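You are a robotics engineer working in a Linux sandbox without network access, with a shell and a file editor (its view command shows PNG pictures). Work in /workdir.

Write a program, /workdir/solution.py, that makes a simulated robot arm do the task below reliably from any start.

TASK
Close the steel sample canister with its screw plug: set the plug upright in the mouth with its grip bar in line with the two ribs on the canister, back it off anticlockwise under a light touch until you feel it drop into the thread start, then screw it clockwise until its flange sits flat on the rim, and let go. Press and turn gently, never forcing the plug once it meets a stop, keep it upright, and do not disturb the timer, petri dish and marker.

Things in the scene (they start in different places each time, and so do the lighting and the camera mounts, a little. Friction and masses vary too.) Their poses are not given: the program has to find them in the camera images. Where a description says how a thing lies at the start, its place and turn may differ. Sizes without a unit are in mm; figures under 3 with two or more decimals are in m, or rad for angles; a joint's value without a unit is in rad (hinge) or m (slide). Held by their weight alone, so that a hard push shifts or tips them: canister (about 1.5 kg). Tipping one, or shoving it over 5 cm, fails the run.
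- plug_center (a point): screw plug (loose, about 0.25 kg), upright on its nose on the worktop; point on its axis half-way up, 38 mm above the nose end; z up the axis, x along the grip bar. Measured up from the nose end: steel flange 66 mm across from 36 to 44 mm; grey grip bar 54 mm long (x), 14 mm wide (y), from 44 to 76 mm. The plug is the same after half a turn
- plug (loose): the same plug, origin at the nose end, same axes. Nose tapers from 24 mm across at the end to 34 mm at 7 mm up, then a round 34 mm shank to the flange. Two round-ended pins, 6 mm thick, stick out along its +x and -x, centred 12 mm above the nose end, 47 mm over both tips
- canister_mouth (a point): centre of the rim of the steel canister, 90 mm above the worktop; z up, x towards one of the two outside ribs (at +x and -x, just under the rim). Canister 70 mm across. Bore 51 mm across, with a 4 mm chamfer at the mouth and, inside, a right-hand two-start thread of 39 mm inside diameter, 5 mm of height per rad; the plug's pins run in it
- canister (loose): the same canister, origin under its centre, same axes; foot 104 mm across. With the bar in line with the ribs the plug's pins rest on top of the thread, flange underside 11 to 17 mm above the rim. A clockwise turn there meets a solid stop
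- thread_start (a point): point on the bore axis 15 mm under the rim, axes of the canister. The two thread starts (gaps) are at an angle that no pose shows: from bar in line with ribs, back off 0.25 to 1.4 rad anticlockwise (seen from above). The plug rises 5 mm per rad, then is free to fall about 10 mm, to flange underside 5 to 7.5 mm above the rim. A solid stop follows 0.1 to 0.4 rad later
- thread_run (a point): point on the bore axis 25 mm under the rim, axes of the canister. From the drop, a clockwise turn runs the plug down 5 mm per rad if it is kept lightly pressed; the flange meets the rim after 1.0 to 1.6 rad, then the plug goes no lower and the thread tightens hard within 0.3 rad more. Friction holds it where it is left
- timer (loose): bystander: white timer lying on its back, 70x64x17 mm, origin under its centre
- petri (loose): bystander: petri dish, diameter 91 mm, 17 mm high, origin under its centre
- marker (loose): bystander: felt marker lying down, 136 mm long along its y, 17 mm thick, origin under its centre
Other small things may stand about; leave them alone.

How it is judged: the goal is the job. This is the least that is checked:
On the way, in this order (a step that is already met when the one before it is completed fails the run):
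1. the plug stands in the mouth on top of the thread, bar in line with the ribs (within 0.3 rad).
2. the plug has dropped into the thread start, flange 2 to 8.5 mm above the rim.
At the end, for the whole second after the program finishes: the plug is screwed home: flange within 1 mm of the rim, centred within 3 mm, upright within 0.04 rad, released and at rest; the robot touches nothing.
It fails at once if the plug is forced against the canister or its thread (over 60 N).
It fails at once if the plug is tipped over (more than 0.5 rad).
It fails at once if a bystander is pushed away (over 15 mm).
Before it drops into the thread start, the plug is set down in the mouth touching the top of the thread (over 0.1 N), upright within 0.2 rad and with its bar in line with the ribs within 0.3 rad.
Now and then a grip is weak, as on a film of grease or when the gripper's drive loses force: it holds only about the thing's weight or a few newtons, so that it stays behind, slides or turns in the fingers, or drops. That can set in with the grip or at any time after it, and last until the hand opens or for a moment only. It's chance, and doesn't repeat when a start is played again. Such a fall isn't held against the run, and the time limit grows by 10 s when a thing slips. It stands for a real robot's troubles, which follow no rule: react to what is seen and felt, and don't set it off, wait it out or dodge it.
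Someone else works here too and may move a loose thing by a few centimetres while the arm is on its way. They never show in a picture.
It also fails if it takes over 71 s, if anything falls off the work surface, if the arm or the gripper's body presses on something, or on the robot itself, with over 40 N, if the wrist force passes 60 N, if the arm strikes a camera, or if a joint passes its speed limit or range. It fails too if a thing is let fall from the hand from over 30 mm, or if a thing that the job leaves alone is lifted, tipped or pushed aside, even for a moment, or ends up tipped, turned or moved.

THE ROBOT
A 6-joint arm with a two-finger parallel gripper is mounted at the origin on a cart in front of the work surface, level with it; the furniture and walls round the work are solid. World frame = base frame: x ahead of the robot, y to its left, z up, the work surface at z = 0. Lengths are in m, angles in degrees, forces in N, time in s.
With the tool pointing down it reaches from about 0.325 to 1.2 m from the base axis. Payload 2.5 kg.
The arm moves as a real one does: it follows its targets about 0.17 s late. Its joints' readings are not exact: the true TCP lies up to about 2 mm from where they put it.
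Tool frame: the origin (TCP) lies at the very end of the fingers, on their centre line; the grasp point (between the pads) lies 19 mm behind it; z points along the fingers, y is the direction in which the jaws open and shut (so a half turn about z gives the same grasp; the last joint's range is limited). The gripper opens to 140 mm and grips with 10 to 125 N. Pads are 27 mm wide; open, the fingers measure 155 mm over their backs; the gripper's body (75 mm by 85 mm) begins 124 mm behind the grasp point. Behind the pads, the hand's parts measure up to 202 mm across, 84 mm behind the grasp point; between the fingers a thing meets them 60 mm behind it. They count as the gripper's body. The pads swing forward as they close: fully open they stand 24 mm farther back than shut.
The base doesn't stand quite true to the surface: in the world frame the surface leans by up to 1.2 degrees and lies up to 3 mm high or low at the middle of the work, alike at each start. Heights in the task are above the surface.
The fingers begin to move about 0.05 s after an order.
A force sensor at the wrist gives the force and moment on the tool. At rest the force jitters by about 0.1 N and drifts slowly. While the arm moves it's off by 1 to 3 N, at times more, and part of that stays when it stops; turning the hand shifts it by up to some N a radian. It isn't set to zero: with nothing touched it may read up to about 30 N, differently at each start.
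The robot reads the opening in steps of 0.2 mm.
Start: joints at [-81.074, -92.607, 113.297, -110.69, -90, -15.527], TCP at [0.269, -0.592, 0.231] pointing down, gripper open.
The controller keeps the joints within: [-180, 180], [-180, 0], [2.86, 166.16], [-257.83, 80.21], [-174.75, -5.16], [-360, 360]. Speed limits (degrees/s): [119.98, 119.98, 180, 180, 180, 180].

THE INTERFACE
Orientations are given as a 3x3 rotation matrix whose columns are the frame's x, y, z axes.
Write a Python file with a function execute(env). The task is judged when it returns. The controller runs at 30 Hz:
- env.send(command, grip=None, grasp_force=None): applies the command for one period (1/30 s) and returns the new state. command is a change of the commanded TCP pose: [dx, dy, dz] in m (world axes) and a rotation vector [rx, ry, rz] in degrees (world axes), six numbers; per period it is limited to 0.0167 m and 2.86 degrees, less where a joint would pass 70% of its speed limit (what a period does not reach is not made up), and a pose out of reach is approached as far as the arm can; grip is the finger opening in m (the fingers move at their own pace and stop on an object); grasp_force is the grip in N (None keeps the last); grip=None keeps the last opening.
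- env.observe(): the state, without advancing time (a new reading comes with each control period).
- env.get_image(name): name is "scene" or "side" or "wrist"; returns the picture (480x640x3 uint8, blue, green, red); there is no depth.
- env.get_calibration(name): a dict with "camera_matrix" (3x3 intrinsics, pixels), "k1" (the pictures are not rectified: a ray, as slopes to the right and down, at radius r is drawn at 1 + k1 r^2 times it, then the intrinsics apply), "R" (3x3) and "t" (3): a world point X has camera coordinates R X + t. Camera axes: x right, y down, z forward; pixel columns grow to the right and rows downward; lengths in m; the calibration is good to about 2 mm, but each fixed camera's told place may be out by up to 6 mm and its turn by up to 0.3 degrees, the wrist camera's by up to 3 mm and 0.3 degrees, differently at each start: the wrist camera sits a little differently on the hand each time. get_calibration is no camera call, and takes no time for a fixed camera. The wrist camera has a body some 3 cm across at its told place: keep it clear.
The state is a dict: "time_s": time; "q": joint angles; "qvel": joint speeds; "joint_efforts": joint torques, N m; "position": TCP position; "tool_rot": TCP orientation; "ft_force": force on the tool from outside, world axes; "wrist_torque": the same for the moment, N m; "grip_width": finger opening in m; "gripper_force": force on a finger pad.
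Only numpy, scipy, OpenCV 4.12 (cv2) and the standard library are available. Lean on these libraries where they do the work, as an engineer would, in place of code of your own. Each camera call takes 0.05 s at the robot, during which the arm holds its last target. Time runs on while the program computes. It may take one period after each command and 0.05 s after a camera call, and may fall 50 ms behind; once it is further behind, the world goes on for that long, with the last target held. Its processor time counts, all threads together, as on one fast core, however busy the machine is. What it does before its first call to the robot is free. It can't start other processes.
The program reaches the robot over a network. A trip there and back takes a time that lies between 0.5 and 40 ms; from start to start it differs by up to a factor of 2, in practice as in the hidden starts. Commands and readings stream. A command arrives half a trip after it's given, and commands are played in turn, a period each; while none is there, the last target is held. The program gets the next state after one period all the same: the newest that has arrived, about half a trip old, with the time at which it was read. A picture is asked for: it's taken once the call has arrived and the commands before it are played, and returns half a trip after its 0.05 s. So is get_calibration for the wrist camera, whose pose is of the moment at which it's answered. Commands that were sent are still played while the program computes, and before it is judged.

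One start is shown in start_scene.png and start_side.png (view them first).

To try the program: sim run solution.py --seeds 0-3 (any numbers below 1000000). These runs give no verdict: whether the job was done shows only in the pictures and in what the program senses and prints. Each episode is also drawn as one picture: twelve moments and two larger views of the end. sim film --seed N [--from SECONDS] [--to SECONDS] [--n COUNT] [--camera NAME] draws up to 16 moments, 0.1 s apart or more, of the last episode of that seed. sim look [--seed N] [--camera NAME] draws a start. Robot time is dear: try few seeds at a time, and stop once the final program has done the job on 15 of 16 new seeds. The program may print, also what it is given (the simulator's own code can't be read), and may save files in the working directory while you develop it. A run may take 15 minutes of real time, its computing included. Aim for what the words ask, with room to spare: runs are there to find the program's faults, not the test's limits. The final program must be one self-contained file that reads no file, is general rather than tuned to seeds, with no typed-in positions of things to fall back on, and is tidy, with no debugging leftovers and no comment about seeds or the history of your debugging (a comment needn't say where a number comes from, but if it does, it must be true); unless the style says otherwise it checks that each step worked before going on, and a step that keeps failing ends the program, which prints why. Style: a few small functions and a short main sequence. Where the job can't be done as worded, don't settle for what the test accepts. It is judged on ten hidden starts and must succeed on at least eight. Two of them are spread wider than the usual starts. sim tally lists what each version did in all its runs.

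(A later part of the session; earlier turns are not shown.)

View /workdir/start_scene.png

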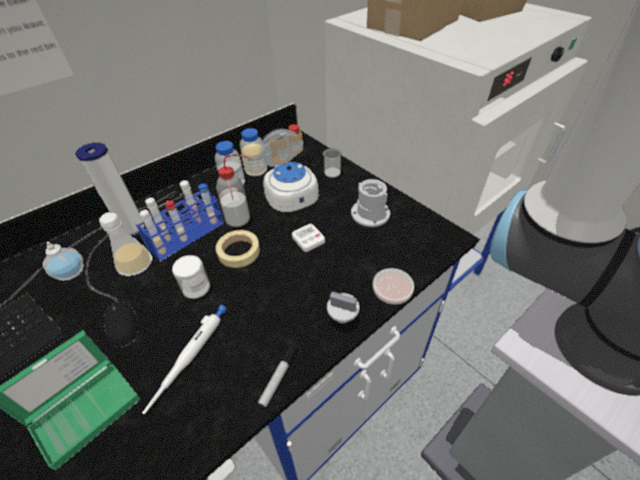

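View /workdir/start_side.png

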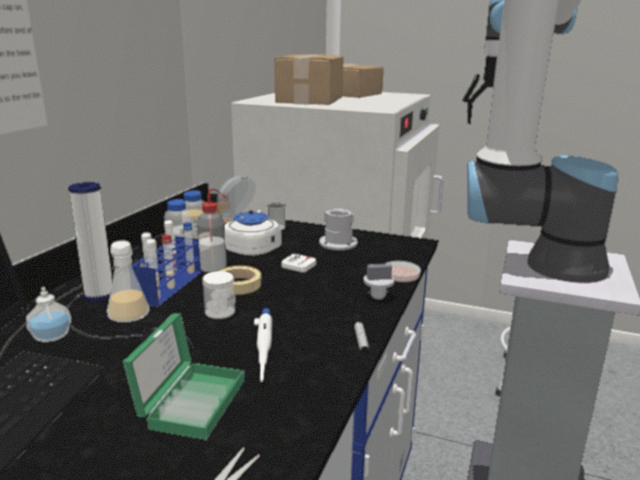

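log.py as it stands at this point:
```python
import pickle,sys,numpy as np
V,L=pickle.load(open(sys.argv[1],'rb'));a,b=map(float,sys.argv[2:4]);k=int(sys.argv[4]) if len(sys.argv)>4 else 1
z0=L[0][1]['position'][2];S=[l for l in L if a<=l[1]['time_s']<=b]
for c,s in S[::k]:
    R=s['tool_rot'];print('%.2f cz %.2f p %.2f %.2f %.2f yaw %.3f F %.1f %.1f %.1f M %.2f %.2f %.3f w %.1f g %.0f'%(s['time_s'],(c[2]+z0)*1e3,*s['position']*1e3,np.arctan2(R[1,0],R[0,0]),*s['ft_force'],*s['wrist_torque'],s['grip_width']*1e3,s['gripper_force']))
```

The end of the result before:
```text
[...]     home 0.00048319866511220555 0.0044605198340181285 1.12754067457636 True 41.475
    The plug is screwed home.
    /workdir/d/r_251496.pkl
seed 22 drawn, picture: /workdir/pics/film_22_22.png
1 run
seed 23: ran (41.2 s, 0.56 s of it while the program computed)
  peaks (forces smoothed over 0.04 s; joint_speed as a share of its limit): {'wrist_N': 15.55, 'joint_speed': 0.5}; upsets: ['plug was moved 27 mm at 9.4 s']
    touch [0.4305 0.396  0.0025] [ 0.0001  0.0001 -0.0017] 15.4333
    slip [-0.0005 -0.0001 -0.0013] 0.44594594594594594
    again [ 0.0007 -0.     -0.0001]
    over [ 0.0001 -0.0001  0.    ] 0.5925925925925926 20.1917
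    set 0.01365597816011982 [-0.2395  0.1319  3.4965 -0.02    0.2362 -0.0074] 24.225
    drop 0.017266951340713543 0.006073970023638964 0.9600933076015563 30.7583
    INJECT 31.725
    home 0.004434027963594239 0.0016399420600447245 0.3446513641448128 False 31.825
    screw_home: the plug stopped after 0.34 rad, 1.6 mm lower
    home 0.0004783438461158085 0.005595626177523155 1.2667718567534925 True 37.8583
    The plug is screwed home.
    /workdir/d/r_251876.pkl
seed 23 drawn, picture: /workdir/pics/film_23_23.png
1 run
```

```bash
cd /workdir; python3 log.py d/r_250372.pkl 24.5 44 5; echo; python3 log.py d/r_251010.pkl 19.4 48 6
```

```bash
cd /workdir; python3 log.py d/r_251496.pkl 13.8 19 6; echo;  python3 log.py d/r_251496.pkl 21.4 42 5; sim film --seed 21 --from 19.4 --to 40 --n 12 --camera wrist
```

```text
24.50 cz 124.84 p 471.81 11.81 125.61 yaw 0.070 F 7.1 -2.9 -1.0 M -0.09 -0.10 0.176 w 11.7 g 42
24.67 cz 124.01 p 471.81 11.79 124.82 yaw 0.070 F 7.0 -2.9 -0.7 M -0.09 -0.09 0.175 w 11.7 g 42
24.83 cz 124.59 p 472.07 11.66 124.27 yaw 0.070 F 6.3 -3.5 5.1 M -0.23 0.24 0.144 w 11.7 g 42
25.00 cz 125.74 p 472.03 11.72 124.50 yaw 0.070 F 7.2 -3.2 1.6 M -0.09 -0.10 0.164 w 21.1 g 0
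25.17 cz 126.56 p 471.89 11.67 125.42 yaw 0.070 F 7.2 -2.9 0.5 M -0.08 -0.12 0.153 w 21.1 g 0
25.33 cz 126.56 p 471.79 11.68 126.28 yaw 0.070 F 7.5 -2.9 0.8 M -0.07 -0.14 0.160 w 21.1 g 0
25.50 cz 126.56 p 471.76 11.70 126.46 yaw 0.070 F 7.5 -3.0 1.0 M -0.08 -0.15 0.157 w 21.1 g 0
25.67 cz 126.56 p 471.80 11.69 126.56 yaw 0.070 F 7.3 -3.1 1.7 M -0.08 -0.10 0.174 w 53.8 g 0
25.83 cz 126.56 p 471.76 11.68 126.53 yaw 0.070 F 7.2 -3.3 1.6 M -0.17 -0.04 0.160 w 60.0 g 0
26.00 cz 125.16 p 471.82 11.65 126.58 yaw 0.070 F 7.2 -3.2 1.5 M -0.16 -0.03 0.170 w 60.0 g 0
26.17 cz 122.83 p 471.83 11.66 125.49 yaw 0.070 F 7.2 -3.7 2.0 M -0.28 -0.09 0.175 w 60.0 g 0
26.33 cz 120.49 p 471.84 11.68 123.40 yaw 0.070 F 7.3 -3.9 2.2 M -0.30 -0.12 0.170 w 60.0 g 0
26.50 cz 120.03 p 471.82 11.64 121.19 yaw 0.070 F 8.2 -4.4 2.1 M -0.42 -0.23 0.175 w 52.2 g 0
26.67 cz 120.03 p 472.09 11.66 120.55 yaw 0.070 F 8.1 -2.7 6.9 M 0.12 -0.24 0.077 w 21.3 g 5
26.83 cz 120.03 p 472.08 11.63 120.44 yaw 0.070 F 7.1 -2.7 6.8 M 0.05 -0.01 0.112 w 21.1 g 3
27.00 cz 120.03 p 472.06 11.65 120.41 yaw 0.070 F 7.2 -2.8 7.0 M 0.06 0.02 0.106 w 21.1 g 2
27.17 cz 119.09 p 472.06 11.62 120.37 yaw 0.070 F 6.9 -2.7 7.1 M 0.07 0.04 0.102 w 21.1 g 3
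27.33 cz 117.93 p 472.07 11.66 119.67 yaw 0.070 F 7.3 -2.9 7.0 M 0.08 -0.07 0.090 w 21.1 g 3
27.50 cz 116.76 p 472.11 11.68 118.62 yaw 0.070 F 7.3 -2.6 7.4 M 0.11 -0.09 0.084 w 21.1 g 3
27.67 cz 115.59 p 472.07 11.67 117.43 yaw 0.070 F 7.4 -2.6 6.9 M 0.11 -0.16 0.091 w 21.1 g 2
27.83 cz 114.43 p 472.05 11.71 116.26 yaw 0.070 F 7.4 -2.3 7.1 M 0.15 -0.13 0.080 w 21.1 g 3
28.00 cz 113.26 p 472.06 11.68 115.13 yaw 0.070 F 7.7 -2.4 7.5 M 0.20 -0.14 0.073 w 21.1 g 3
28.17 cz 112.10 p 472.03 11.71 113.94 yaw 0.070 F 7.8 -2.7 6.9 M 0.17 -0.19 0.089 w 21.1 g 2
28.33 cz 110.93 p 471.97 11.76 112.74 yaw 0.070 F 8.0 -2.3 7.1 M 0.22 -0.16 0.095 w 21.1 g 3
28.50 cz 109.76 p 472.00 11.74 111.62 yaw 0.070 F 7.7 -2.3 6.7 M 0.23 -0.18 0.091 w 21.1 g 2
28.67 cz 108.60 p 471.94 11.80 110.40 yaw 0.070 F 7.6 -2.1 6.6 M 0.27 -0.18 0.080 w 21.1 g 2
28.83 cz 107.43 p 471.94 11.80 109.27 yaw 0.070 F 7.3 -1.9 6.9 M 0.32 -0.17 0.081 w 21.1 g 3
29.00 cz 106.26 p 471.91 11.81 108.07 yaw 0.070 F 7.7 -2.1 6.4 M 0.28 -0.23 0.088 w 21.1 g 2
29.17 cz 105.10 p 471.89 11.82 106.90 yaw 0.070 F 7.6 -1.6 6.9 M 0.38 -0.18 0.086 w 21.1 g 3
29.33 cz 108.20 p 472.21 11.85 106.39 yaw 0.070 F 8.0 -0.7 10.2 M 0.89 -0.19 0.047 w 21.1 g 6
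29.50 cz 108.20 p 471.54 11.89 107.67 yaw 0.070 F 7.4 -2.9 0.8 M -0.02 -0.14 0.145 w 21.1 g 0
29.67 cz 108.20 p 471.75 11.81 108.41 yaw 0.070 F 5.5 -3.0 7.3 M -0.04 0.64 0.091 w 12.6 g 40
29.83 cz 108.20 p 471.72 11.78 108.44 yaw 0.070 F 5.9 -3.0 6.3 M -0.06 0.44 0.124 w 12.6 g 40
30.00 cz 108.14 p 471.71 11.81 108.42 yaw 0.070 F 6.1 -3.0 6.3 M -0.05 0.43 0.114 w 12.6 g 40
30.17 cz 108.14 p 471.74 11.76 108.44 yaw 0.079 F 5.7 -2.8 7.3 M -0.04 0.57 0.076 w 12.6 g 40
30.33 cz 108.35 p 471.79 11.77 108.49 yaw 0.104 F 5.5 -2.9 8.5 M -0.05 0.77 0.038 w 12.6 g 41
30.50 cz 108.63 p 471.79 11.75 108.69 yaw 0.151 F 4.5 -2.8 10.0 M 0.11 1.07 0.028 w 12.6 g 41
30.67 cz 108.94 p 471.79 11.76 108.95 yaw 0.208 F 4.5 -2.8 9.9 M 0.06 1.15 0.042 w 12.6 g 41
30.83 cz 109.24 p 471.73 11.78 109.18 yaw 0.266 F 4.6 -2.8 9.0 M 0.14 1.07 0.024 w 12.6 g 41
31.00 cz 109.51 p 471.73 11.78 109.48 yaw 0.324 F 4.7 -2.7 9.0 M 0.03 1.01 -0.008 w 12.6 g 41
31.17 cz 109.79 p 471.81 11.71 109.83 yaw 0.383 F 4.5 -3.3 9.6 M -0.04 1.04 0.009 w 12.6 g 41
31.33 cz 110.09 p 471.82 11.68 110.12 yaw 0.441 F 5.5 -3.7 9.3 M -0.15 0.99 0.045 w 12.6 g 41
31.50 cz 110.38 p 471.77 11.69 110.39 yaw 0.499 F 4.4 -3.8 9.6 M -0.12 1.04 0.036 w 12.6 g 41
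31.67 cz 110.68 p 471.73 11.76 110.62 yaw 0.558 F 3.7 -2.3 10.0 M 0.26 1.35 0.028 w 12.6 g 41
31.83 cz 110.92 p 471.67 11.82 110.85 yaw 0.616 F 5.6 -2.9 6.7 M 0.22 0.73 0.096 w 12.6 g 40
32.00 cz 110.33 p 471.62 11.87 110.91 yaw 0.669 F 7.4 -3.0 2.5 M 0.18 -0.08 0.120 w 12.6 g 40
32.17 cz 109.38 p 471.68 11.86 110.55 yaw 0.688 F 7.7 -4.1 3.4 M -0.09 -0.25 0.148 w 12.6 g 40
32.33 cz 108.50 p 471.79 11.73 109.82 yaw 0.691 F 7.4 -4.3 6.0 M -0.28 0.09 0.195 w 12.6 g 40
32.50 cz 108.39 p 471.95 11.61 109.19 yaw 0.693 F 8.0 -5.6 6.4 M -0.87 -0.28 0.272 w 12.6 g 40
32.67 cz 107.73 p 471.88 11.66 108.76 yaw 0.711 F 8.8 -5.4 2.7 M -0.79 -0.71 0.233 w 12.6 g 39
32.83 cz 106.79 p 471.82 11.68 108.13 yaw 0.718 F 8.8 -5.4 2.2 M -0.69 -0.64 0.226 w 12.6 g 39
33.00 cz 105.80 p 471.70 11.75 107.14 yaw 0.719 F 9.2 -5.3 0.6 M -0.65 -0.78 0.214 w 12.6 g 39
33.17 cz 104.79 p 471.63 11.80 106.10 yaw 0.720 F 8.6 -5.1 0.9 M -0.54 -0.64 0.213 w 12.6 g 39
33.33 cz 103.74 p 471.58 11.84 105.08 yaw 0.720 F 9.8 -5.3 -0.4 M -0.63 -0.97 0.180 w 12.6 g 39
33.50 cz 102.65 p 471.53 11.90 103.99 yaw 0.720 F 9.5 -4.6 -1.2 M -0.33 -0.90 0.152 w 12.6 g 39
33.67 cz 101.55 p 471.38 12.04 102.79 yaw 0.720 F 8.6 -3.9 -0.8 M 0.07 -0.62 0.117 w 12.6 g 39
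33.83 cz 100.46 p 471.32 12.07 101.66 yaw 0.720 F 8.5 -3.4 -0.6 M 0.19 -0.53 0.109 w 12.6 g 39
34.00 cz 99.38 p 471.34 12.07 100.61 yaw 0.720 F 8.3 -4.0 0.3 M 0.04 -0.41 0.110 w 12.6 g 39
34.17 cz 98.64 p 471.54 11.96 99.82 yaw 0.720 F 5.2 -2.7 10.0 M 0.39 0.95 0.058 w 12.6 g 40
34.33 cz 98.84 p 471.80 11.85 99.45 yaw 0.720 F 1.7 -1.4 18.7 M 0.80 2.44 -0.029 w 12.6 g 41
34.50 cz 99.08 p 471.80 11.88 99.47 yaw 0.720 F 2.0 -1.8 16.8 M 0.69 2.29 -0.034 w 12.6 g 41
34.67 cz 98.98 p 471.84 11.78 99.61 yaw 0.698 F 5.3 -4.0 12.1 M -0.04 0.85 0.106 w 12.6 g 40
34.83 cz 99.63 p 471.90 11.75 99.58 yaw 0.650 F 6.6 -4.2 7.5 M -0.21 0.34 0.072 w 12.6 g 40
35.00 cz 99.63 p 471.94 11.77 99.73 yaw 0.685 F 4.5 -3.2 8.1 M 0.29 1.15 0.021 w 12.6 g 40
35.17 cz 99.66 p 472.06 11.70 99.87 yaw 0.720 F 4.3 -3.1 9.7 M 0.30 1.25 0.020 w 12.6 g 40
35.33 cz 100.81 p 471.91 11.77 99.71 yaw 0.735 F 7.5 -4.2 1.8 M -0.09 -0.12 0.118 w 21.1 g 0
35.50 cz 101.64 p 471.67 11.85 100.55 yaw 0.737 F 7.5 -3.9 1.8 M -0.10 -0.15 0.108 w 21.1 g 0
35.67 cz 101.64 p 471.49 11.92 101.44 yaw 0.737 F 7.5 -3.9 1.7 M -0.09 -0.11 0.129 w 21.1 g 0
35.83 cz 101.64 p 471.42 11.98 101.60 yaw 0.738 F 7.5 -3.9 1.6 M -0.09 -0.12 0.123 w 21.1 g 0
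36.00 cz 100.94 p 471.40 11.98 101.61 yaw 0.738 F 7.6 -4.1 1.7 M -0.09 -0.12 0.106 w 21.1 g 0
36.17 cz 99.77 p 471.40 11.97 101.08 yaw 0.738 F 7.6 -4.1 1.6 M -0.09 -0.12 0.112 w 21.1 g 0
36.33 cz 98.60 p 471.38 11.99 100.02 yaw 0.738 F 7.5 -4.0 1.7 M -0.08 -0.12 0.120 w 21.1 g 0
36.50 cz 97.44 p 471.46 11.86 98.98 yaw 0.738 F 6.8 -5.8 4.1 M -0.74 0.06 0.124 w 21.1 g 1
36.67 cz 100.49 p 471.58 11.78 98.86 yaw 0.737 F 6.7 -4.9 3.4 M -0.34 0.11 0.111 w 21.1 g 1
36.83 cz 100.49 p 471.43 11.97 100.16 yaw 0.738 F 7.6 -4.0 1.9 M -0.09 -0.12 0.111 w 21.1 g 0
37.00 cz 100.49 p 471.53 11.87 100.65 yaw 0.738 F 5.9 -4.3 5.7 M -0.26 0.53 0.063 w 12.4 g 42
37.17 cz 100.49 p 471.51 11.86 100.68 yaw 0.738 F 6.1 -4.4 5.4 M -0.28 0.46 0.073 w 12.4 g 42
37.33 cz 100.27 p 471.52 11.87 100.68 yaw 0.735 F 6.1 -4.5 5.8 M -0.25 0.49 0.122 w 12.4 g 42
37.50 cz 100.00 p 471.59 11.85 100.54 yaw 0.694 F 6.6 -4.2 5.0 M -0.31 0.32 0.126 w 12.4 g 42
37.67 cz 99.67 p 471.55 11.86 100.25 yaw 0.632 F 7.7 -4.9 3.1 M -0.48 0.12 0.137 w 12.4 g 42
37.83 cz 99.34 p 471.49 11.87 99.90 yaw 0.566 F 6.6 -4.4 4.0 M -0.41 0.30 0.148 w 12.4 g 42
38.00 cz 99.03 p 471.45 11.85 99.55 yaw 0.499 F 5.6 -4.5 5.6 M -0.40 0.63 0.157 w 12.4 g 42
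38.17 cz 98.75 p 471.36 11.91 99.18 yaw 0.433 F 4.7 -3.6 5.5 M -0.38 0.87 0.167 w 12.4 g 42
38.33 cz 98.47 p 471.34 11.85 98.88 yaw 0.366 F 5.3 -4.9 5.1 M -0.52 0.78 0.181 w 12.4 g 42
38.50 cz 98.16 p 471.32 11.92 98.58 yaw 0.299 F 5.4 -4.4 4.3 M -0.45 0.69 0.157 w 12.4 g 42
38.67 cz 97.82 p 471.25 11.95 98.22 yaw 0.233 F 5.3 -3.9 3.8 M -0.32 0.80 0.179 w 12.4 g 42
38.83 cz 97.48 p 471.23 11.92 97.88 yaw 0.166 F 3.2 -4.1 5.2 M -0.29 1.23 0.176 w 12.4 g 42
39.00 cz 97.25 p 471.31 11.94 97.66 yaw 0.099 F 3.1 -3.3 7.6 M -0.06 1.31 0.199 w 12.4 g 42
39.17 cz 97.09 p 471.49 11.92 97.56 yaw 0.033 F 3.5 -2.6 9.2 M 0.21 1.01 0.195 w 12.4 g 42
39.33 cz 97.01 p 471.67 11.91 97.50 yaw -0.034 F 5.1 -2.3 8.9 M 0.29 0.56 0.190 w 12.4 g 42
39.50 cz 97.00 p 471.75 11.89 97.47 yaw -0.092 F 6.1 -2.2 8.5 M 0.08 0.20 0.177 w 12.4 g 42
39.67 cz 97.48 p 471.81 11.86 97.47 yaw -0.128 F 6.3 -2.9 6.7 M -0.16 0.03 0.157 w 12.4 g 42
39.83 cz 97.48 p 471.95 11.67 97.63 yaw -0.101 F 6.8 -4.9 4.0 M -0.96 0.11 0.143 w 12.4 g 42
40.00 cz 97.51 p 471.97 11.62 97.66 yaw -0.069 F 6.2 -5.4 4.1 M -1.06 0.20 0.141 w 12.4 g 42
40.17 cz 98.67 p 471.79 11.87 97.53 yaw -0.055 F 7.6 -3.0 1.6 M -0.10 -0.08 0.181 w 21.1 g 0
40.33 cz 99.49 p 471.58 11.91 98.39 yaw -0.052 F 7.4 -2.8 1.7 M -0.08 -0.09 0.167 w 21.1 g 0
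40.50 cz 99.49 p 471.46 11.95 99.28 yaw -0.052 F 7.4 -2.7 1.8 M -0.08 -0.08 0.167 w 21.1 g 0
40.67 cz 99.49 p 471.36 11.98 99.46 yaw -0.052 F 7.4 -2.9 1.7 M -0.09 -0.10 0.173 w 21.1 g 0
40.83 cz 98.79 p 471.36 12.00 99.48 yaw -0.052 F 7.3 -2.9 1.7 M -0.09 -0.10 0.164 w 21.1 g 0
41.00 cz 97.62 p 471.34 12.00 98.92 yaw -0.052 F 7.1 -2.9 1.5 M -0.09 -0.10 0.169 w 21.1 g 0
41.17 cz 96.46 p 471.36 12.00 97.88 yaw -0.052 F 7.2 -3.0 1.8 M -0.08 -0.09 0.167 w 21.1 g 0
41.33 cz 95.29 p 471.33 12.02 96.72 yaw -0.052 F 6.9 -3.0 1.7 M -0.08 -0.09 0.157 w 21.1 g 0
41.50 cz 94.12 p 471.32 12.05 95.57 yaw -0.052 F 7.2 -2.8 1.6 M -0.07 -0.10 0.164 w 21.1 g 0
41.67 cz 96.40 p 471.52 12.02 94.66 yaw -0.052 F 4.5 -1.0 12.2 M 0.66 1.09 0.124 w 21.1 g 5
41.83 cz 96.40 p 471.41 12.02 95.45 yaw -0.052 F 7.1 -2.9 1.8 M -0.08 -0.08 0.160 w 21.1 g 0
42.00 cz 96.40 p 471.38 12.06 96.29 yaw -0.052 F 6.4 2.2 13.6 M 1.97 0.47 -0.019 w 13.5 g 16
42.17 cz 96.40 p 471.63 11.86 96.69 yaw -0.052 F 6.4 -3.3 6.5 M -0.22 0.30 0.149 w 12.6 g 41
42.33 cz 96.35 p 471.62 11.86 96.72 yaw -0.052 F 6.5 -3.3 6.4 M -0.23 0.27 0.138 w 12.6 g 41
42.50 cz 96.19 p 471.61 11.87 96.66 yaw -0.065 F 6.2 -2.9 6.3 M -0.05 0.34 0.164 w 12.6 g 41
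42.67 cz 96.08 p 471.53 11.93 96.47 yaw -0.107 F 6.1 -2.7 6.4 M 0.04 0.37 0.153 w 12.6 g 41
42.83 cz 95.96 p 471.55 11.97 96.36 yaw -0.149 F 6.3 -2.1 6.3 M 0.18 0.31 0.178 w 12.6 g 41
43.00 cz 95.83 p 471.58 11.97 96.25 yaw -0.191 F 7.1 -1.7 6.2 M 0.20 0.09 0.186 w 12.6 g 41
43.17 cz 95.73 p 471.66 11.95 96.19 yaw -0.232 F 7.0 -1.9 6.7 M 0.23 -0.12 0.200 w 12.6 g 41
43.33 cz 95.63 p 471.73 11.95 96.11 yaw -0.274 F 6.9 -1.8 7.3 M 0.23 -0.28 0.194 w 12.6 g 41
43.50 cz 95.54 p 471.79 11.93 96.07 yaw -0.316 F 8.1 -1.1 7.5 M 0.24 -0.39 0.188 w 12.6 g 41
43.67 cz 95.47 p 471.88 11.92 96.06 yaw -0.357 F 7.8 -1.5 8.0 M 0.24 -0.51 0.185 w 12.6 g 41
43.83 cz 96.09 p 471.93 11.92 96.02 yaw -0.398 F 8.4 -1.5 8.0 M 0.23 -0.56 0.180 w 12.6 g 41
44.00 cz 96.09 p 472.08 11.76 96.22 yaw -0.378 F 7.0 -3.2 4.4 M -0.43 -0.03 0.131 w 12.6 g 41

19.40 cz 144.24 p 534.26 10.94 146.37 yaw 2.758 F -5.0 3.9 -3.0 M -0.10 -0.14 -0.079 w 12.6 g 39
19.60 cz 141.04 p 534.31 10.97 143.98 yaw 2.758 F -5.3 4.1 -0.4 M -0.07 -0.13 -0.086 w 17.6 g 0
19.80 cz 143.80 p 534.27 10.99 142.30 yaw 2.758 F -5.0 3.9 -0.3 M -0.07 -0.11 -0.082 w 20.8 g 0
20.00 cz 145.37 p 534.41 10.92 143.88 yaw 2.758 F -4.9 4.1 -0.4 M -0.09 -0.12 -0.070 w 21.1 g 0
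20.20 cz 145.50 p 534.49 10.92 145.22 yaw 2.758 F -5.2 3.9 -0.5 M -0.09 -0.12 -0.082 w 21.1 g 0
20.40 cz 145.50 p 534.44 10.89 145.46 yaw 2.758 F -5.2 3.9 -0.6 M -0.08 -0.13 -0.081 w 21.1 g 0
20.60 cz 145.50 p 534.46 10.90 145.51 yaw 2.758 F -5.0 3.9 -0.6 M -0.09 -0.13 -0.078 w 59.5 g 0
20.80 cz 145.50 p 534.44 10.91 145.51 yaw 2.758 F -5.2 3.9 -0.7 M -0.07 -0.12 -0.074 w 60.0 g 0
21.00 cz 142.70 p 534.47 10.90 145.00 yaw 2.758 F -5.0 4.1 -0.7 M -0.08 -0.12 -0.081 w 60.0 g 0
21.20 cz 139.90 p 534.41 10.94 142.62 yaw 2.758 F -4.8 4.0 -0.4 M -0.09 -0.11 -0.069 w 60.0 g 0
21.40 cz 137.10 p 534.38 10.96 139.86 yaw 2.758 F -5.5 4.1 -0.4 M -0.08 -0.12 -0.080 w 60.0 g 0
21.60 cz 134.31 p 534.32 10.99 137.04 yaw 2.758 F -5.5 3.8 -0.5 M -0.09 -0.11 -0.070 w 60.0 g 0
21.80 cz 131.51 p 534.28 11.03 134.25 yaw 2.758 F -5.1 4.0 -0.4 M -0.08 -0.13 -0.083 w 60.0 g 0
22.00 cz 128.71 p 534.24 11.05 131.47 yaw 2.758 F -5.3 4.2 -0.9 M -0.08 -0.12 -0.076 w 60.0 g 0
22.20 cz 125.91 p 534.18 11.10 128.63 yaw 2.758 F -5.5 3.8 -0.5 M -0.07 -0.12 -0.077 w 60.0 g 0
22.40 cz 123.11 p 534.12 11.12 125.82 yaw 2.758 F -5.3 3.9 -0.6 M -0.08 -0.12 -0.086 w 60.0 g 0
22.60 cz 120.31 p 534.10 11.15 123.04 yaw 2.758 F -5.0 4.1 -0.6 M -0.08 -0.14 -0.082 w 60.0 g 0
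22.80 cz 118.91 p 534.08 11.19 120.28 yaw 2.758 F -5.2 3.9 -0.5 M -0.10 -0.12 -0.077 w 57.7 g 0
23.00 cz 118.91 p 534.09 11.18 119.07 yaw 2.758 F -5.0 3.9 -0.6 M -0.05 -0.21 -0.072 w 21.1 g 0
23.20 cz 118.91 p 534.07 11.20 118.94 yaw 2.758 F -5.0 4.1 -0.4 M -0.05 -0.18 -0.086 w 21.1 g 0
23.40 cz 118.67 p 534.07 11.19 118.93 yaw 2.758 F -5.0 4.1 -0.4 M -0.04 -0.17 -0.080 w 21.1 g 0
23.60 cz 117.27 p 534.10 11.17 118.53 yaw 2.758 F -5.0 4.4 -0.2 M -0.02 -0.17 -0.072 w 21.1 g 0
23.80 cz 115.87 p 534.04 11.21 117.22 yaw 2.758 F -4.9 4.2 -0.4 M -0.02 -0.17 -0.079 w 21.1 g 0
24.00 cz 114.47 p 534.06 11.24 115.88 yaw 2.758 F -5.0 4.3 -0.1 M -0.01 -0.17 -0.090 w 21.1 g 0
24.20 cz 113.08 p 534.02 11.24 114.47 yaw 2.758 F -5.0 4.3 -0.2 M 0.02 -0.17 -0.093 w 21.1 g 0
24.40 cz 111.68 p 534.03 11.26 113.09 yaw 2.758 F -5.1 4.3 -0.2 M 0.03 -0.19 -0.079 w 21.1 g 0
24.60 cz 110.28 p 533.97 11.30 111.67 yaw 2.758 F -5.1 4.3 -0.0 M 0.04 -0.20 -0.089 w 21.1 g 0
24.80 cz 108.88 p 533.99 11.30 110.30 yaw 2.758 F -4.9 4.2 -0.4 M 0.05 -0.20 -0.089 w 21.1 g 0
25.00 cz 107.48 p 533.96 11.32 108.90 yaw 2.758 F -4.9 4.4 0.2 M 0.06 -0.22 -0.095 w 21.1 g 0
25.20 cz 106.08 p 533.94 11.34 107.49 yaw 2.758 F -4.5 4.5 -0.1 M 0.08 -0.22 -0.090 w 21.1 g 0
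25.40 cz 104.68 p 533.94 11.33 106.10 yaw 2.758 F -4.8 4.3 0.1 M 0.09 -0.23 -0.089 w 21.1 g 0
25.60 cz 103.28 p 533.95 11.36 104.74 yaw 2.758 F -4.9 4.8 1.5 M 0.29 -0.17 -0.093 w 21.1 g 1
25.80 cz 106.01 p 534.12 11.37 104.47 yaw 2.758 F -4.1 3.9 0.1 M -0.06 -0.52 -0.099 w 21.1 g 1
26.00 cz 106.01 p 533.94 11.34 105.82 yaw 2.758 F -4.9 3.4 -0.1 M 0.18 -0.27 -0.169 w 18.8 g 5
26.20 cz 106.01 p 534.02 11.31 106.10 yaw 2.758 F -4.1 4.0 -0.6 M -0.03 -0.47 -0.090 w 12.4 g 42
26.40 cz 106.02 p 533.98 11.33 106.10 yaw 2.758 F -4.0 4.0 -0.7 M -0.03 -0.51 -0.086 w 12.4 g 42
26.60 cz 106.08 p 534.04 11.32 106.15 yaw 2.773 F -4.1 4.8 0.3 M 0.22 -0.40 -0.128 w 12.4 g 42
26.80 cz 106.30 p 534.03 11.33 106.24 yaw 2.812 F -4.3 4.5 1.0 M 0.27 -0.34 -0.122 w 12.4 g 42
27.00 cz 106.59 p 534.07 11.30 106.48 yaw 2.872 F -4.5 4.4 0.9 M 0.11 -0.36 -0.110 w 12.4 g 42
27.20 cz 106.89 p 534.08 11.31 106.77 yaw 2.940 F -3.8 4.6 0.8 M 0.08 -0.33 -0.081 w 12.4 g 42
27.40 cz 107.18 p 534.08 11.30 107.07 yaw 3.010 F -4.4 4.4 0.6 M 0.17 -0.33 -0.070 w 12.4 g 42
27.60 cz 107.46 p 534.11 11.30 107.36 yaw 3.080 F -4.5 4.5 0.7 M 0.16 -0.43 -0.059 w 12.4 g 42
27.80 cz 107.73 p 534.13 11.30 107.63 yaw -3.134 F -3.6 5.1 0.5 M 0.31 -0.54 -0.019 w 12.4 g 42
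28.00 cz 107.97 p 534.14 11.37 107.92 yaw -3.065 F -3.7 5.7 0.2 M 0.45 -0.67 -0.007 w 12.4 g 42
28.20 cz 108.13 p 534.16 11.35 108.14 yaw -3.003 F -3.0 5.3 -0.3 M 0.39 -0.79 -0.002 w 12.4 g 42
28.40 cz 108.32 p 534.20 11.32 108.34 yaw -2.949 F -3.0 4.9 0.4 M 0.26 -0.83 0.007 w 12.4 g 42
28.60 cz 108.47 p 534.22 11.28 108.56 yaw -2.892 F -2.8 4.2 0.3 M 0.09 -0.81 0.008 w 12.4 g 42
28.80 cz 108.65 p 534.26 11.17 108.77 yaw -2.838 F -2.7 3.5 -0.5 M -0.33 -0.88 0.047 w 12.4 g 42
29.00 cz 108.75 p 534.20 11.13 108.87 yaw -2.785 F -2.4 2.9 -1.1 M -0.63 -0.88 0.087 w 12.4 g 42
29.20 cz 108.70 p 534.13 11.11 108.87 yaw -2.743 F -3.1 2.0 -1.4 M -0.84 -0.79 0.114 w 12.4 g 42
29.40 cz 108.44 p 534.03 11.14 108.74 yaw -2.715 F -3.6 1.7 -1.6 M -0.94 -0.52 0.143 w 12.4 g 42
29.60 cz 108.11 p 534.06 11.06 108.53 yaw -2.698 F -3.9 1.5 -0.8 M -1.13 -0.45 0.159 w 12.4 g 42
29.80 cz 108.15 p 534.09 11.01 108.32 yaw -2.681 F -3.9 1.0 -0.2 M -1.33 -0.51 0.134 w 12.4 g 42
30.00 cz 108.32 p 534.14 10.96 108.38 yaw -2.646 F -4.4 0.9 0.2 M -1.40 -0.36 0.108 w 12.4 g 42
30.20 cz 108.59 p 534.19 10.95 108.61 yaw -2.591 F -4.5 0.7 1.1 M -1.43 -0.34 0.110 w 12.4 g 42
30.40 cz 108.88 p 534.19 10.92 108.88 yaw -2.524 F -3.9 -0.2 0.7 M -1.59 -0.42 0.128 w 12.4 g 42
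30.60 cz 109.18 p 534.23 10.94 109.18 yaw -2.455 F -4.1 -0.2 1.3 M -1.52 -0.40 0.136 w 12.4 g 42
30.80 cz 109.50 p 534.30 10.89 109.54 yaw -2.385 F -4.2 0.7 1.4 M -1.52 -0.44 0.147 w 12.4 g 42
31.00 cz 109.83 p 534.25 10.91 109.82 yaw -2.315 F -4.8 0.7 1.9 M -1.27 -0.26 0.119 w 12.4 g 42
31.20 cz 110.12 p 534.12 11.20 110.02 yaw -2.245 F -4.7 3.8 -0.2 M -0.17 -0.32 0.078 w 12.4 g 42
31.40 cz 110.17 p 533.94 11.32 110.08 yaw -2.182 F -4.8 4.1 -1.1 M -0.09 -0.24 0.093 w 12.4 g 42
31.60 cz 109.96 p 533.92 11.30 110.10 yaw -2.145 F -4.9 4.3 -0.8 M -0.06 -0.16 0.097 w 12.4 g 42
31.80 cz 110.11 p 533.97 11.26 110.05 yaw -2.121 F -4.3 4.0 0.4 M -0.04 -0.12 0.090 w 12.4 g 42
32.00 cz 110.22 p 533.93 11.32 110.12 yaw -2.070 F -4.9 4.4 -1.2 M -0.07 -0.23 0.118 w 12.4 g 42
32.20 cz 109.92 p 533.94 11.30 110.15 yaw -2.028 F -4.9 4.3 -0.7 M -0.05 -0.09 0.120 w 12.4 g 42
32.40 cz 110.10 p 534.00 11.28 110.07 yaw -2.005 F -4.8 4.5 0.5 M -0.03 -0.08 0.105 w 12.4 g 42
32.60 cz 110.19 p 533.95 11.30 110.12 yaw -1.952 F -4.1 4.4 -1.8 M -0.08 -0.22 0.114 w 12.4 g 42
32.80 cz 110.01 p 533.92 11.31 110.11 yaw -1.914 F -4.8 4.6 0.1 M -0.04 -0.11 0.116 w 12.4 g 42
33.00 cz 110.19 p 533.95 11.28 110.07 yaw -1.881 F -4.4 4.1 0.0 M -0.06 -0.18 0.115 w 12.4 g 42
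33.20 cz 110.22 p 533.90 11.33 110.15 yaw -1.831 F -4.4 4.5 -1.4 M -0.06 -0.19 0.129 w 12.4 g 42
33.40 cz 109.90 p 533.92 11.31 110.14 yaw -1.799 F -4.9 4.5 -0.4 M -0.05 -0.05 0.142 w 12.4 g 42
33.60 cz 110.14 p 534.03 11.27 110.06 yaw -1.776 F -4.8 4.2 0.9 M -0.01 -0.08 0.116 w 12.4 g 42
33.80 cz 110.23 p 533.91 11.30 110.12 yaw -1.718 F -4.8 4.6 -1.4 M -0.06 -0.21 0.130 w 12.4 g 42
34.00 cz 110.12 p 533.83 11.31 110.13 yaw -1.707 F -5.4 4.3 -0.6 M -0.19 0.07 0.214 w 12.4 g 42
34.20 cz 110.12 p 533.83 11.25 110.06 yaw -1.757 F -4.4 4.1 -1.8 M -0.41 -0.11 0.252 w 12.4 g 42
34.40 cz 110.94 p 533.88 11.29 110.14 yaw -1.792 F -4.8 4.2 -1.0 M -0.12 -0.10 0.246 w 21.1 g 0
34.60 cz 112.12 p 533.90 11.29 111.11 yaw -1.798 F -4.9 4.2 -0.5 M -0.11 -0.12 0.235 w 21.1 g 0
34.80 cz 112.12 p 533.90 11.29 111.96 yaw -1.798 F -4.7 4.5 -1.3 M -0.11 -0.10 0.223 w 21.1 g 0
35.00 cz 112.12 p 533.89 11.29 112.04 yaw -1.798 F -4.7 4.6 -1.2 M -0.11 -0.10 0.238 w 21.1 g 0
35.20 cz 110.72 p 533.93 11.27 111.85 yaw -1.798 F -4.9 4.3 -0.1 M -0.15 -0.08 0.234 w 21.1 g 0
35.40 cz 109.32 p 534.00 11.24 110.71 yaw -1.798 F -4.6 4.3 0.3 M -0.14 -0.08 0.237 w 21.1 g 0
35.60 cz 111.31 p 533.98 11.26 109.36 yaw -1.798 F -4.9 4.5 0.6 M -0.12 -0.08 0.229 w 21.1 g 1
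35.80 cz 111.31 p 533.89 11.28 110.58 yaw -1.798 F -4.7 4.6 -1.0 M -0.09 -0.09 0.234 w 21.1 g 0
36.00 cz 111.31 p 534.10 11.22 111.46 yaw -1.798 F -6.3 4.8 3.7 M 0.03 0.58 0.204 w 11.9 g 41
36.20 cz 111.31 p 534.09 11.24 111.50 yaw -1.798 F -6.0 4.8 3.1 M -0.01 0.43 0.208 w 11.9 g 41
36.40 cz 111.68 p 534.05 11.24 111.51 yaw -1.791 F -5.7 4.6 2.6 M -0.09 0.19 0.149 w 11.9 g 41
36.60 cz 112.08 p 534.09 11.21 111.86 yaw -1.737 F -5.3 5.0 1.7 M -0.01 0.09 0.158 w 11.9 g 41
36.80 cz 111.93 p 533.98 11.26 112.09 yaw -1.682 F -6.1 4.8 2.1 M 0.09 0.45 0.205 w 11.9 g 41
37.00 cz 111.93 p 534.04 11.25 112.01 yaw -1.731 F -5.4 4.9 0.8 M 0.02 0.28 0.263 w 11.9 g 41
37.20 cz 112.23 p 533.94 11.23 111.88 yaw -1.782 F -4.9 4.7 -0.3 M -0.13 -0.12 0.244 w 19.9 g 0
37.40 cz 113.80 p 534.01 11.23 112.46 yaw -1.793 F -4.8 4.3 -0.7 M -0.12 -0.11 0.243 w 21.1 g 0
37.60 cz 113.93 p 534.02 11.21 113.66 yaw -1.795 F -4.6 4.3 -0.5 M -0.12 -0.13 0.242 w 21.1 g 0
37.80 cz 113.93 p 533.96 11.26 113.89 yaw -1.795 F -4.8 4.3 -0.6 M -0.11 -0.13 0.242 w 21.1 g 0
38.00 cz 113.00 p 533.98 11.27 113.88 yaw -1.795 F -4.7 4.4 -0.5 M -0.12 -0.14 0.246 w 21.1 g 0
38.20 cz 111.60 p 533.97 11.25 112.94 yaw -1.795 F -4.6 4.3 -0.7 M -0.13 -0.13 0.242 w 21.1 g 0
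38.40 cz 110.20 p 533.99 11.24 111.61 yaw -1.795 F -4.4 4.5 -0.4 M -0.13 -0.12 0.244 w 21.1 g 0
38.60 cz 108.80 p 533.95 11.30 110.20 yaw -1.795 F -4.7 4.1 -0.6 M -0.13 -0.14 0.243 w 21.1 g 0
38.80 cz 107.40 p 533.92 11.27 108.78 yaw -1.795 F -4.5 4.3 -0.5 M -0.13 -0.13 0.243 w 21.1 g 0
39.00 cz 106.00 p 533.90 11.33 107.40 yaw -1.795 F -4.7 4.8 -0.5 M -0.13 -0.13 0.229 w 21.1 g 0
39.20 cz 104.60 p 533.88 11.31 106.00 yaw -1.795 F -4.6 4.2 -0.3 M -0.13 -0.14 0.231 w 21.1 g 0
39.40 cz 103.20 p 533.86 11.35 104.60 yaw -1.795 F -4.7 4.2 -0.6 M -0.13 -0.13 0.238 w 21.1 g 0
39.60 cz 101.80 p 533.84 11.34 103.19 yaw -1.795 F -4.5 4.4 -0.4 M -0.14 -0.14 0.241 w 21.1 g 0
39.80 cz 100.40 p 533.84 11.35 101.82 yaw -1.795 F -4.7 4.5 -0.4 M -0.13 -0.14 0.251 w 21.1 g 0
40.00 cz 99.00 p 533.77 11.38 100.38 yaw -1.795 F -4.4 4.2 -0.5 M -0.13 -0.14 0.236 w 21.1 g 0
40.20 cz 101.00 p 533.86 11.47 99.09 yaw -1.795 F -5.6 5.9 2.7 M 0.56 0.22 0.222 w 21.1 g 2
40.40 cz 101.00 p 533.77 11.39 100.31 yaw -1.795 F -4.7 3.9 -0.8 M -0.19 -0.17 0.241 w 21.1 g 0
40.60 cz 101.00 p 533.98 11.34 101.17 yaw -1.795 F -5.7 4.9 3.1 M 0.06 0.28 0.235 w 12.4 g 42
40.80 cz 101.00 p 533.93 11.33 101.14 yaw -1.795 F -5.1 4.4 1.9 M -0.06 0.06 0.213 w 13.1 g 27
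41.00 cz 101.52 p 533.78 11.39 101.03 yaw -1.795 F -4.7 4.5 -0.7 M -0.12 -0.11 0.247 w 20.8 g 0
41.20 cz 102.96 p 533.76 11.39 101.74 yaw -1.795 F -4.6 4.5 -0.6 M -0.13 -0.11 0.243 w 21.1 g 0
41.40 cz 103.00 p 533.84 11.35 102.83 yaw -1.795 F -4.6 4.3 -0.8 M -0.13 -0.11 0.229 w 21.1 g 0
41.60 cz 103.00 p 533.79 11.36 102.96 yaw -1.795 F -4.6 4.3 -0.9 M -0.15 -0.09 0.240 w 21.1 g 0
41.80 cz 101.83 p 533.83 11.36 102.88 yaw -1.795 F -4.7 4.2 -0.5 M -0.16 -0.09 0.230 w 21.1 g 0
42.00 cz 100.43 p 533.83 11.37 101.80 yaw -1.795 F -4.6 4.2 -0.3 M -0.13 -0.09 0.226 w 21.1 g 0
42.20 cz 99.03 p 533.83 11.40 100.47 yaw -1.795 F -4.9 4.6 0.2 M -0.12 -0.09 0.227 w 21.1 g 0
42.40 cz 99.33 p 533.83 11.41 99.11 yaw -1.795 F -5.7 4.7 2.1 M -0.07 0.21 0.225 w 21.1 g 1
42.60 cz 100.83 p 533.76 11.41 99.84 yaw -1.795 F -4.9 4.4 -0.7 M -0.10 -0.09 0.243 w 21.1 g 0
42.80 cz 100.83 p 533.99 11.37 100.94 yaw -1.795 F -5.2 5.1 3.7 M 0.19 0.20 0.214 w 12.4 g 42
43.00 cz 100.83 p 533.95 11.39 101.00 yaw -1.795 F -4.8 4.9 1.8 M 0.08 -0.01 0.200 w 12.4 g 42
43.20 cz 100.84 p 533.92 11.37 100.97 yaw -1.795 F -5.0 4.9 1.8 M 0.09 -0.04 0.192 w 12.4 g 42
43.40 cz 100.71 p 533.95 11.38 100.99 yaw -1.795 F -4.9 4.9 1.7 M 0.07 -0.04 0.195 w 12.4 g 42
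43.60 cz 100.36 p 533.92 11.37 100.86 yaw -1.830 F -6.3 5.0 3.3 M 0.16 0.51 0.261 w 12.4 g 42
43.80 cz 100.04 p 533.83 11.37 100.48 yaw -1.904 F -7.0 4.5 2.9 M -0.08 0.65 0.265 w 12.4 g 42
44.00 cz 99.70 p 533.80 11.32 100.13 yaw -1.983 F -6.2 3.7 3.0 M -0.30 0.59 0.256 w 12.4 g 42
44.20 cz 99.33 p 533.75 11.33 99.77 yaw -2.063 F -7.1 3.6 1.8 M -0.30 0.55 0.248 w 12.4 g 42
44.40 cz 98.94 p 533.70 11.34 99.35 yaw -2.143 F -7.4 3.6 1.8 M -0.32 0.75 0.269 w 12.4 g 42
44.60 cz 98.58 p 533.66 11.33 98.99 yaw -2.223 F -7.7 3.0 3.0 M -0.41 1.03 0.245 w 12.4 g 42
44.80 cz 98.22 p 533.62 11.31 98.56 yaw -2.303 F -8.0 2.6 2.4 M -0.53 1.10 0.239 w 12.4 g 42
45.00 cz 97.84 p 533.62 11.33 98.21 yaw -2.383 F -8.4 2.8 2.7 M -0.52 1.11 0.222 w 12.4 g 42
45.20 cz 97.50 p 533.55 11.34 97.81 yaw -2.463 F -8.8 2.6 2.5 M -0.39 1.28 0.195 w 12.4 g 42
45.40 cz 97.19 p 533.49 11.39 97.42 yaw -2.543 F -8.4 2.7 2.7 M -0.38 1.49 0.209 w 12.4 g 42
45.60 cz 97.00 p 533.50 11.40 97.15 yaw -2.610 F -9.2 2.9 2.4 M -0.31 1.32 0.170 w 12.4 g 42
45.80 cz 96.77 p 533.54 11.39 96.94 yaw -2.662 F -7.6 3.3 2.2 M -0.37 1.19 0.159 w 12.4 g 42
46.00 cz 96.50 p 533.45 11.42 96.64 yaw -2.712 F -7.7 3.8 1.1 M -0.32 1.09 0.153 w 12.4 g 42
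46.20 cz 96.24 p 533.43 11.44 96.40 yaw -2.762 F -8.4 4.1 1.6 M -0.24 1.19 0.152 w 12.4 g 42
46.40 cz 96.03 p 533.54 11.39 96.22 yaw -2.812 F -8.7 3.7 3.7 M -0.22 1.39 0.160 w 12.4 g 42
46.60 cz 95.90 p 533.60 11.34 96.11 yaw -2.862 F -8.5 3.1 4.7 M -0.38 1.51 0.172 w 12.4 g 42
46.80 cz 95.83 p 533.68 11.31 96.05 yaw -2.912 F -8.8 2.9 5.9 M -0.49 1.68 0.164 w 12.4 g 42
47.00 cz 95.80 p 533.70 11.24 96.01 yaw -2.962 F -8.6 2.6 6.9 M -0.57 1.82 0.147 w 12.4 g 42
47.20 cz 95.81 p 533.68 11.28 95.97 yaw -3.012 F -8.5 3.0 6.7 M -0.55 1.81 0.144 w 12.4 g 42
47.40 cz 95.99 p 533.71 11.21 96.03 yaw -3.051 F -8.6 3.3 5.7 M -0.28 1.65 0.047 w 12.4 g 42
47.60 cz 95.99 p 533.59 11.21 96.05 yaw -3.019 F -8.4 3.9 5.2 M -0.07 1.56 -0.017 w 12.4 g 42
47.80 cz 96.28 p 533.63 11.24 96.01 yaw -2.987 F -4.8 4.0 -0.4 M -0.08 -0.11 0.056 w 20.2 g 0
48.00 cz 97.86 p 533.66 11.30 96.49 yaw -2.980 F -4.9 4.1 -0.6 M -0.09 -0.12 0.054 w 21.1 g 0
```

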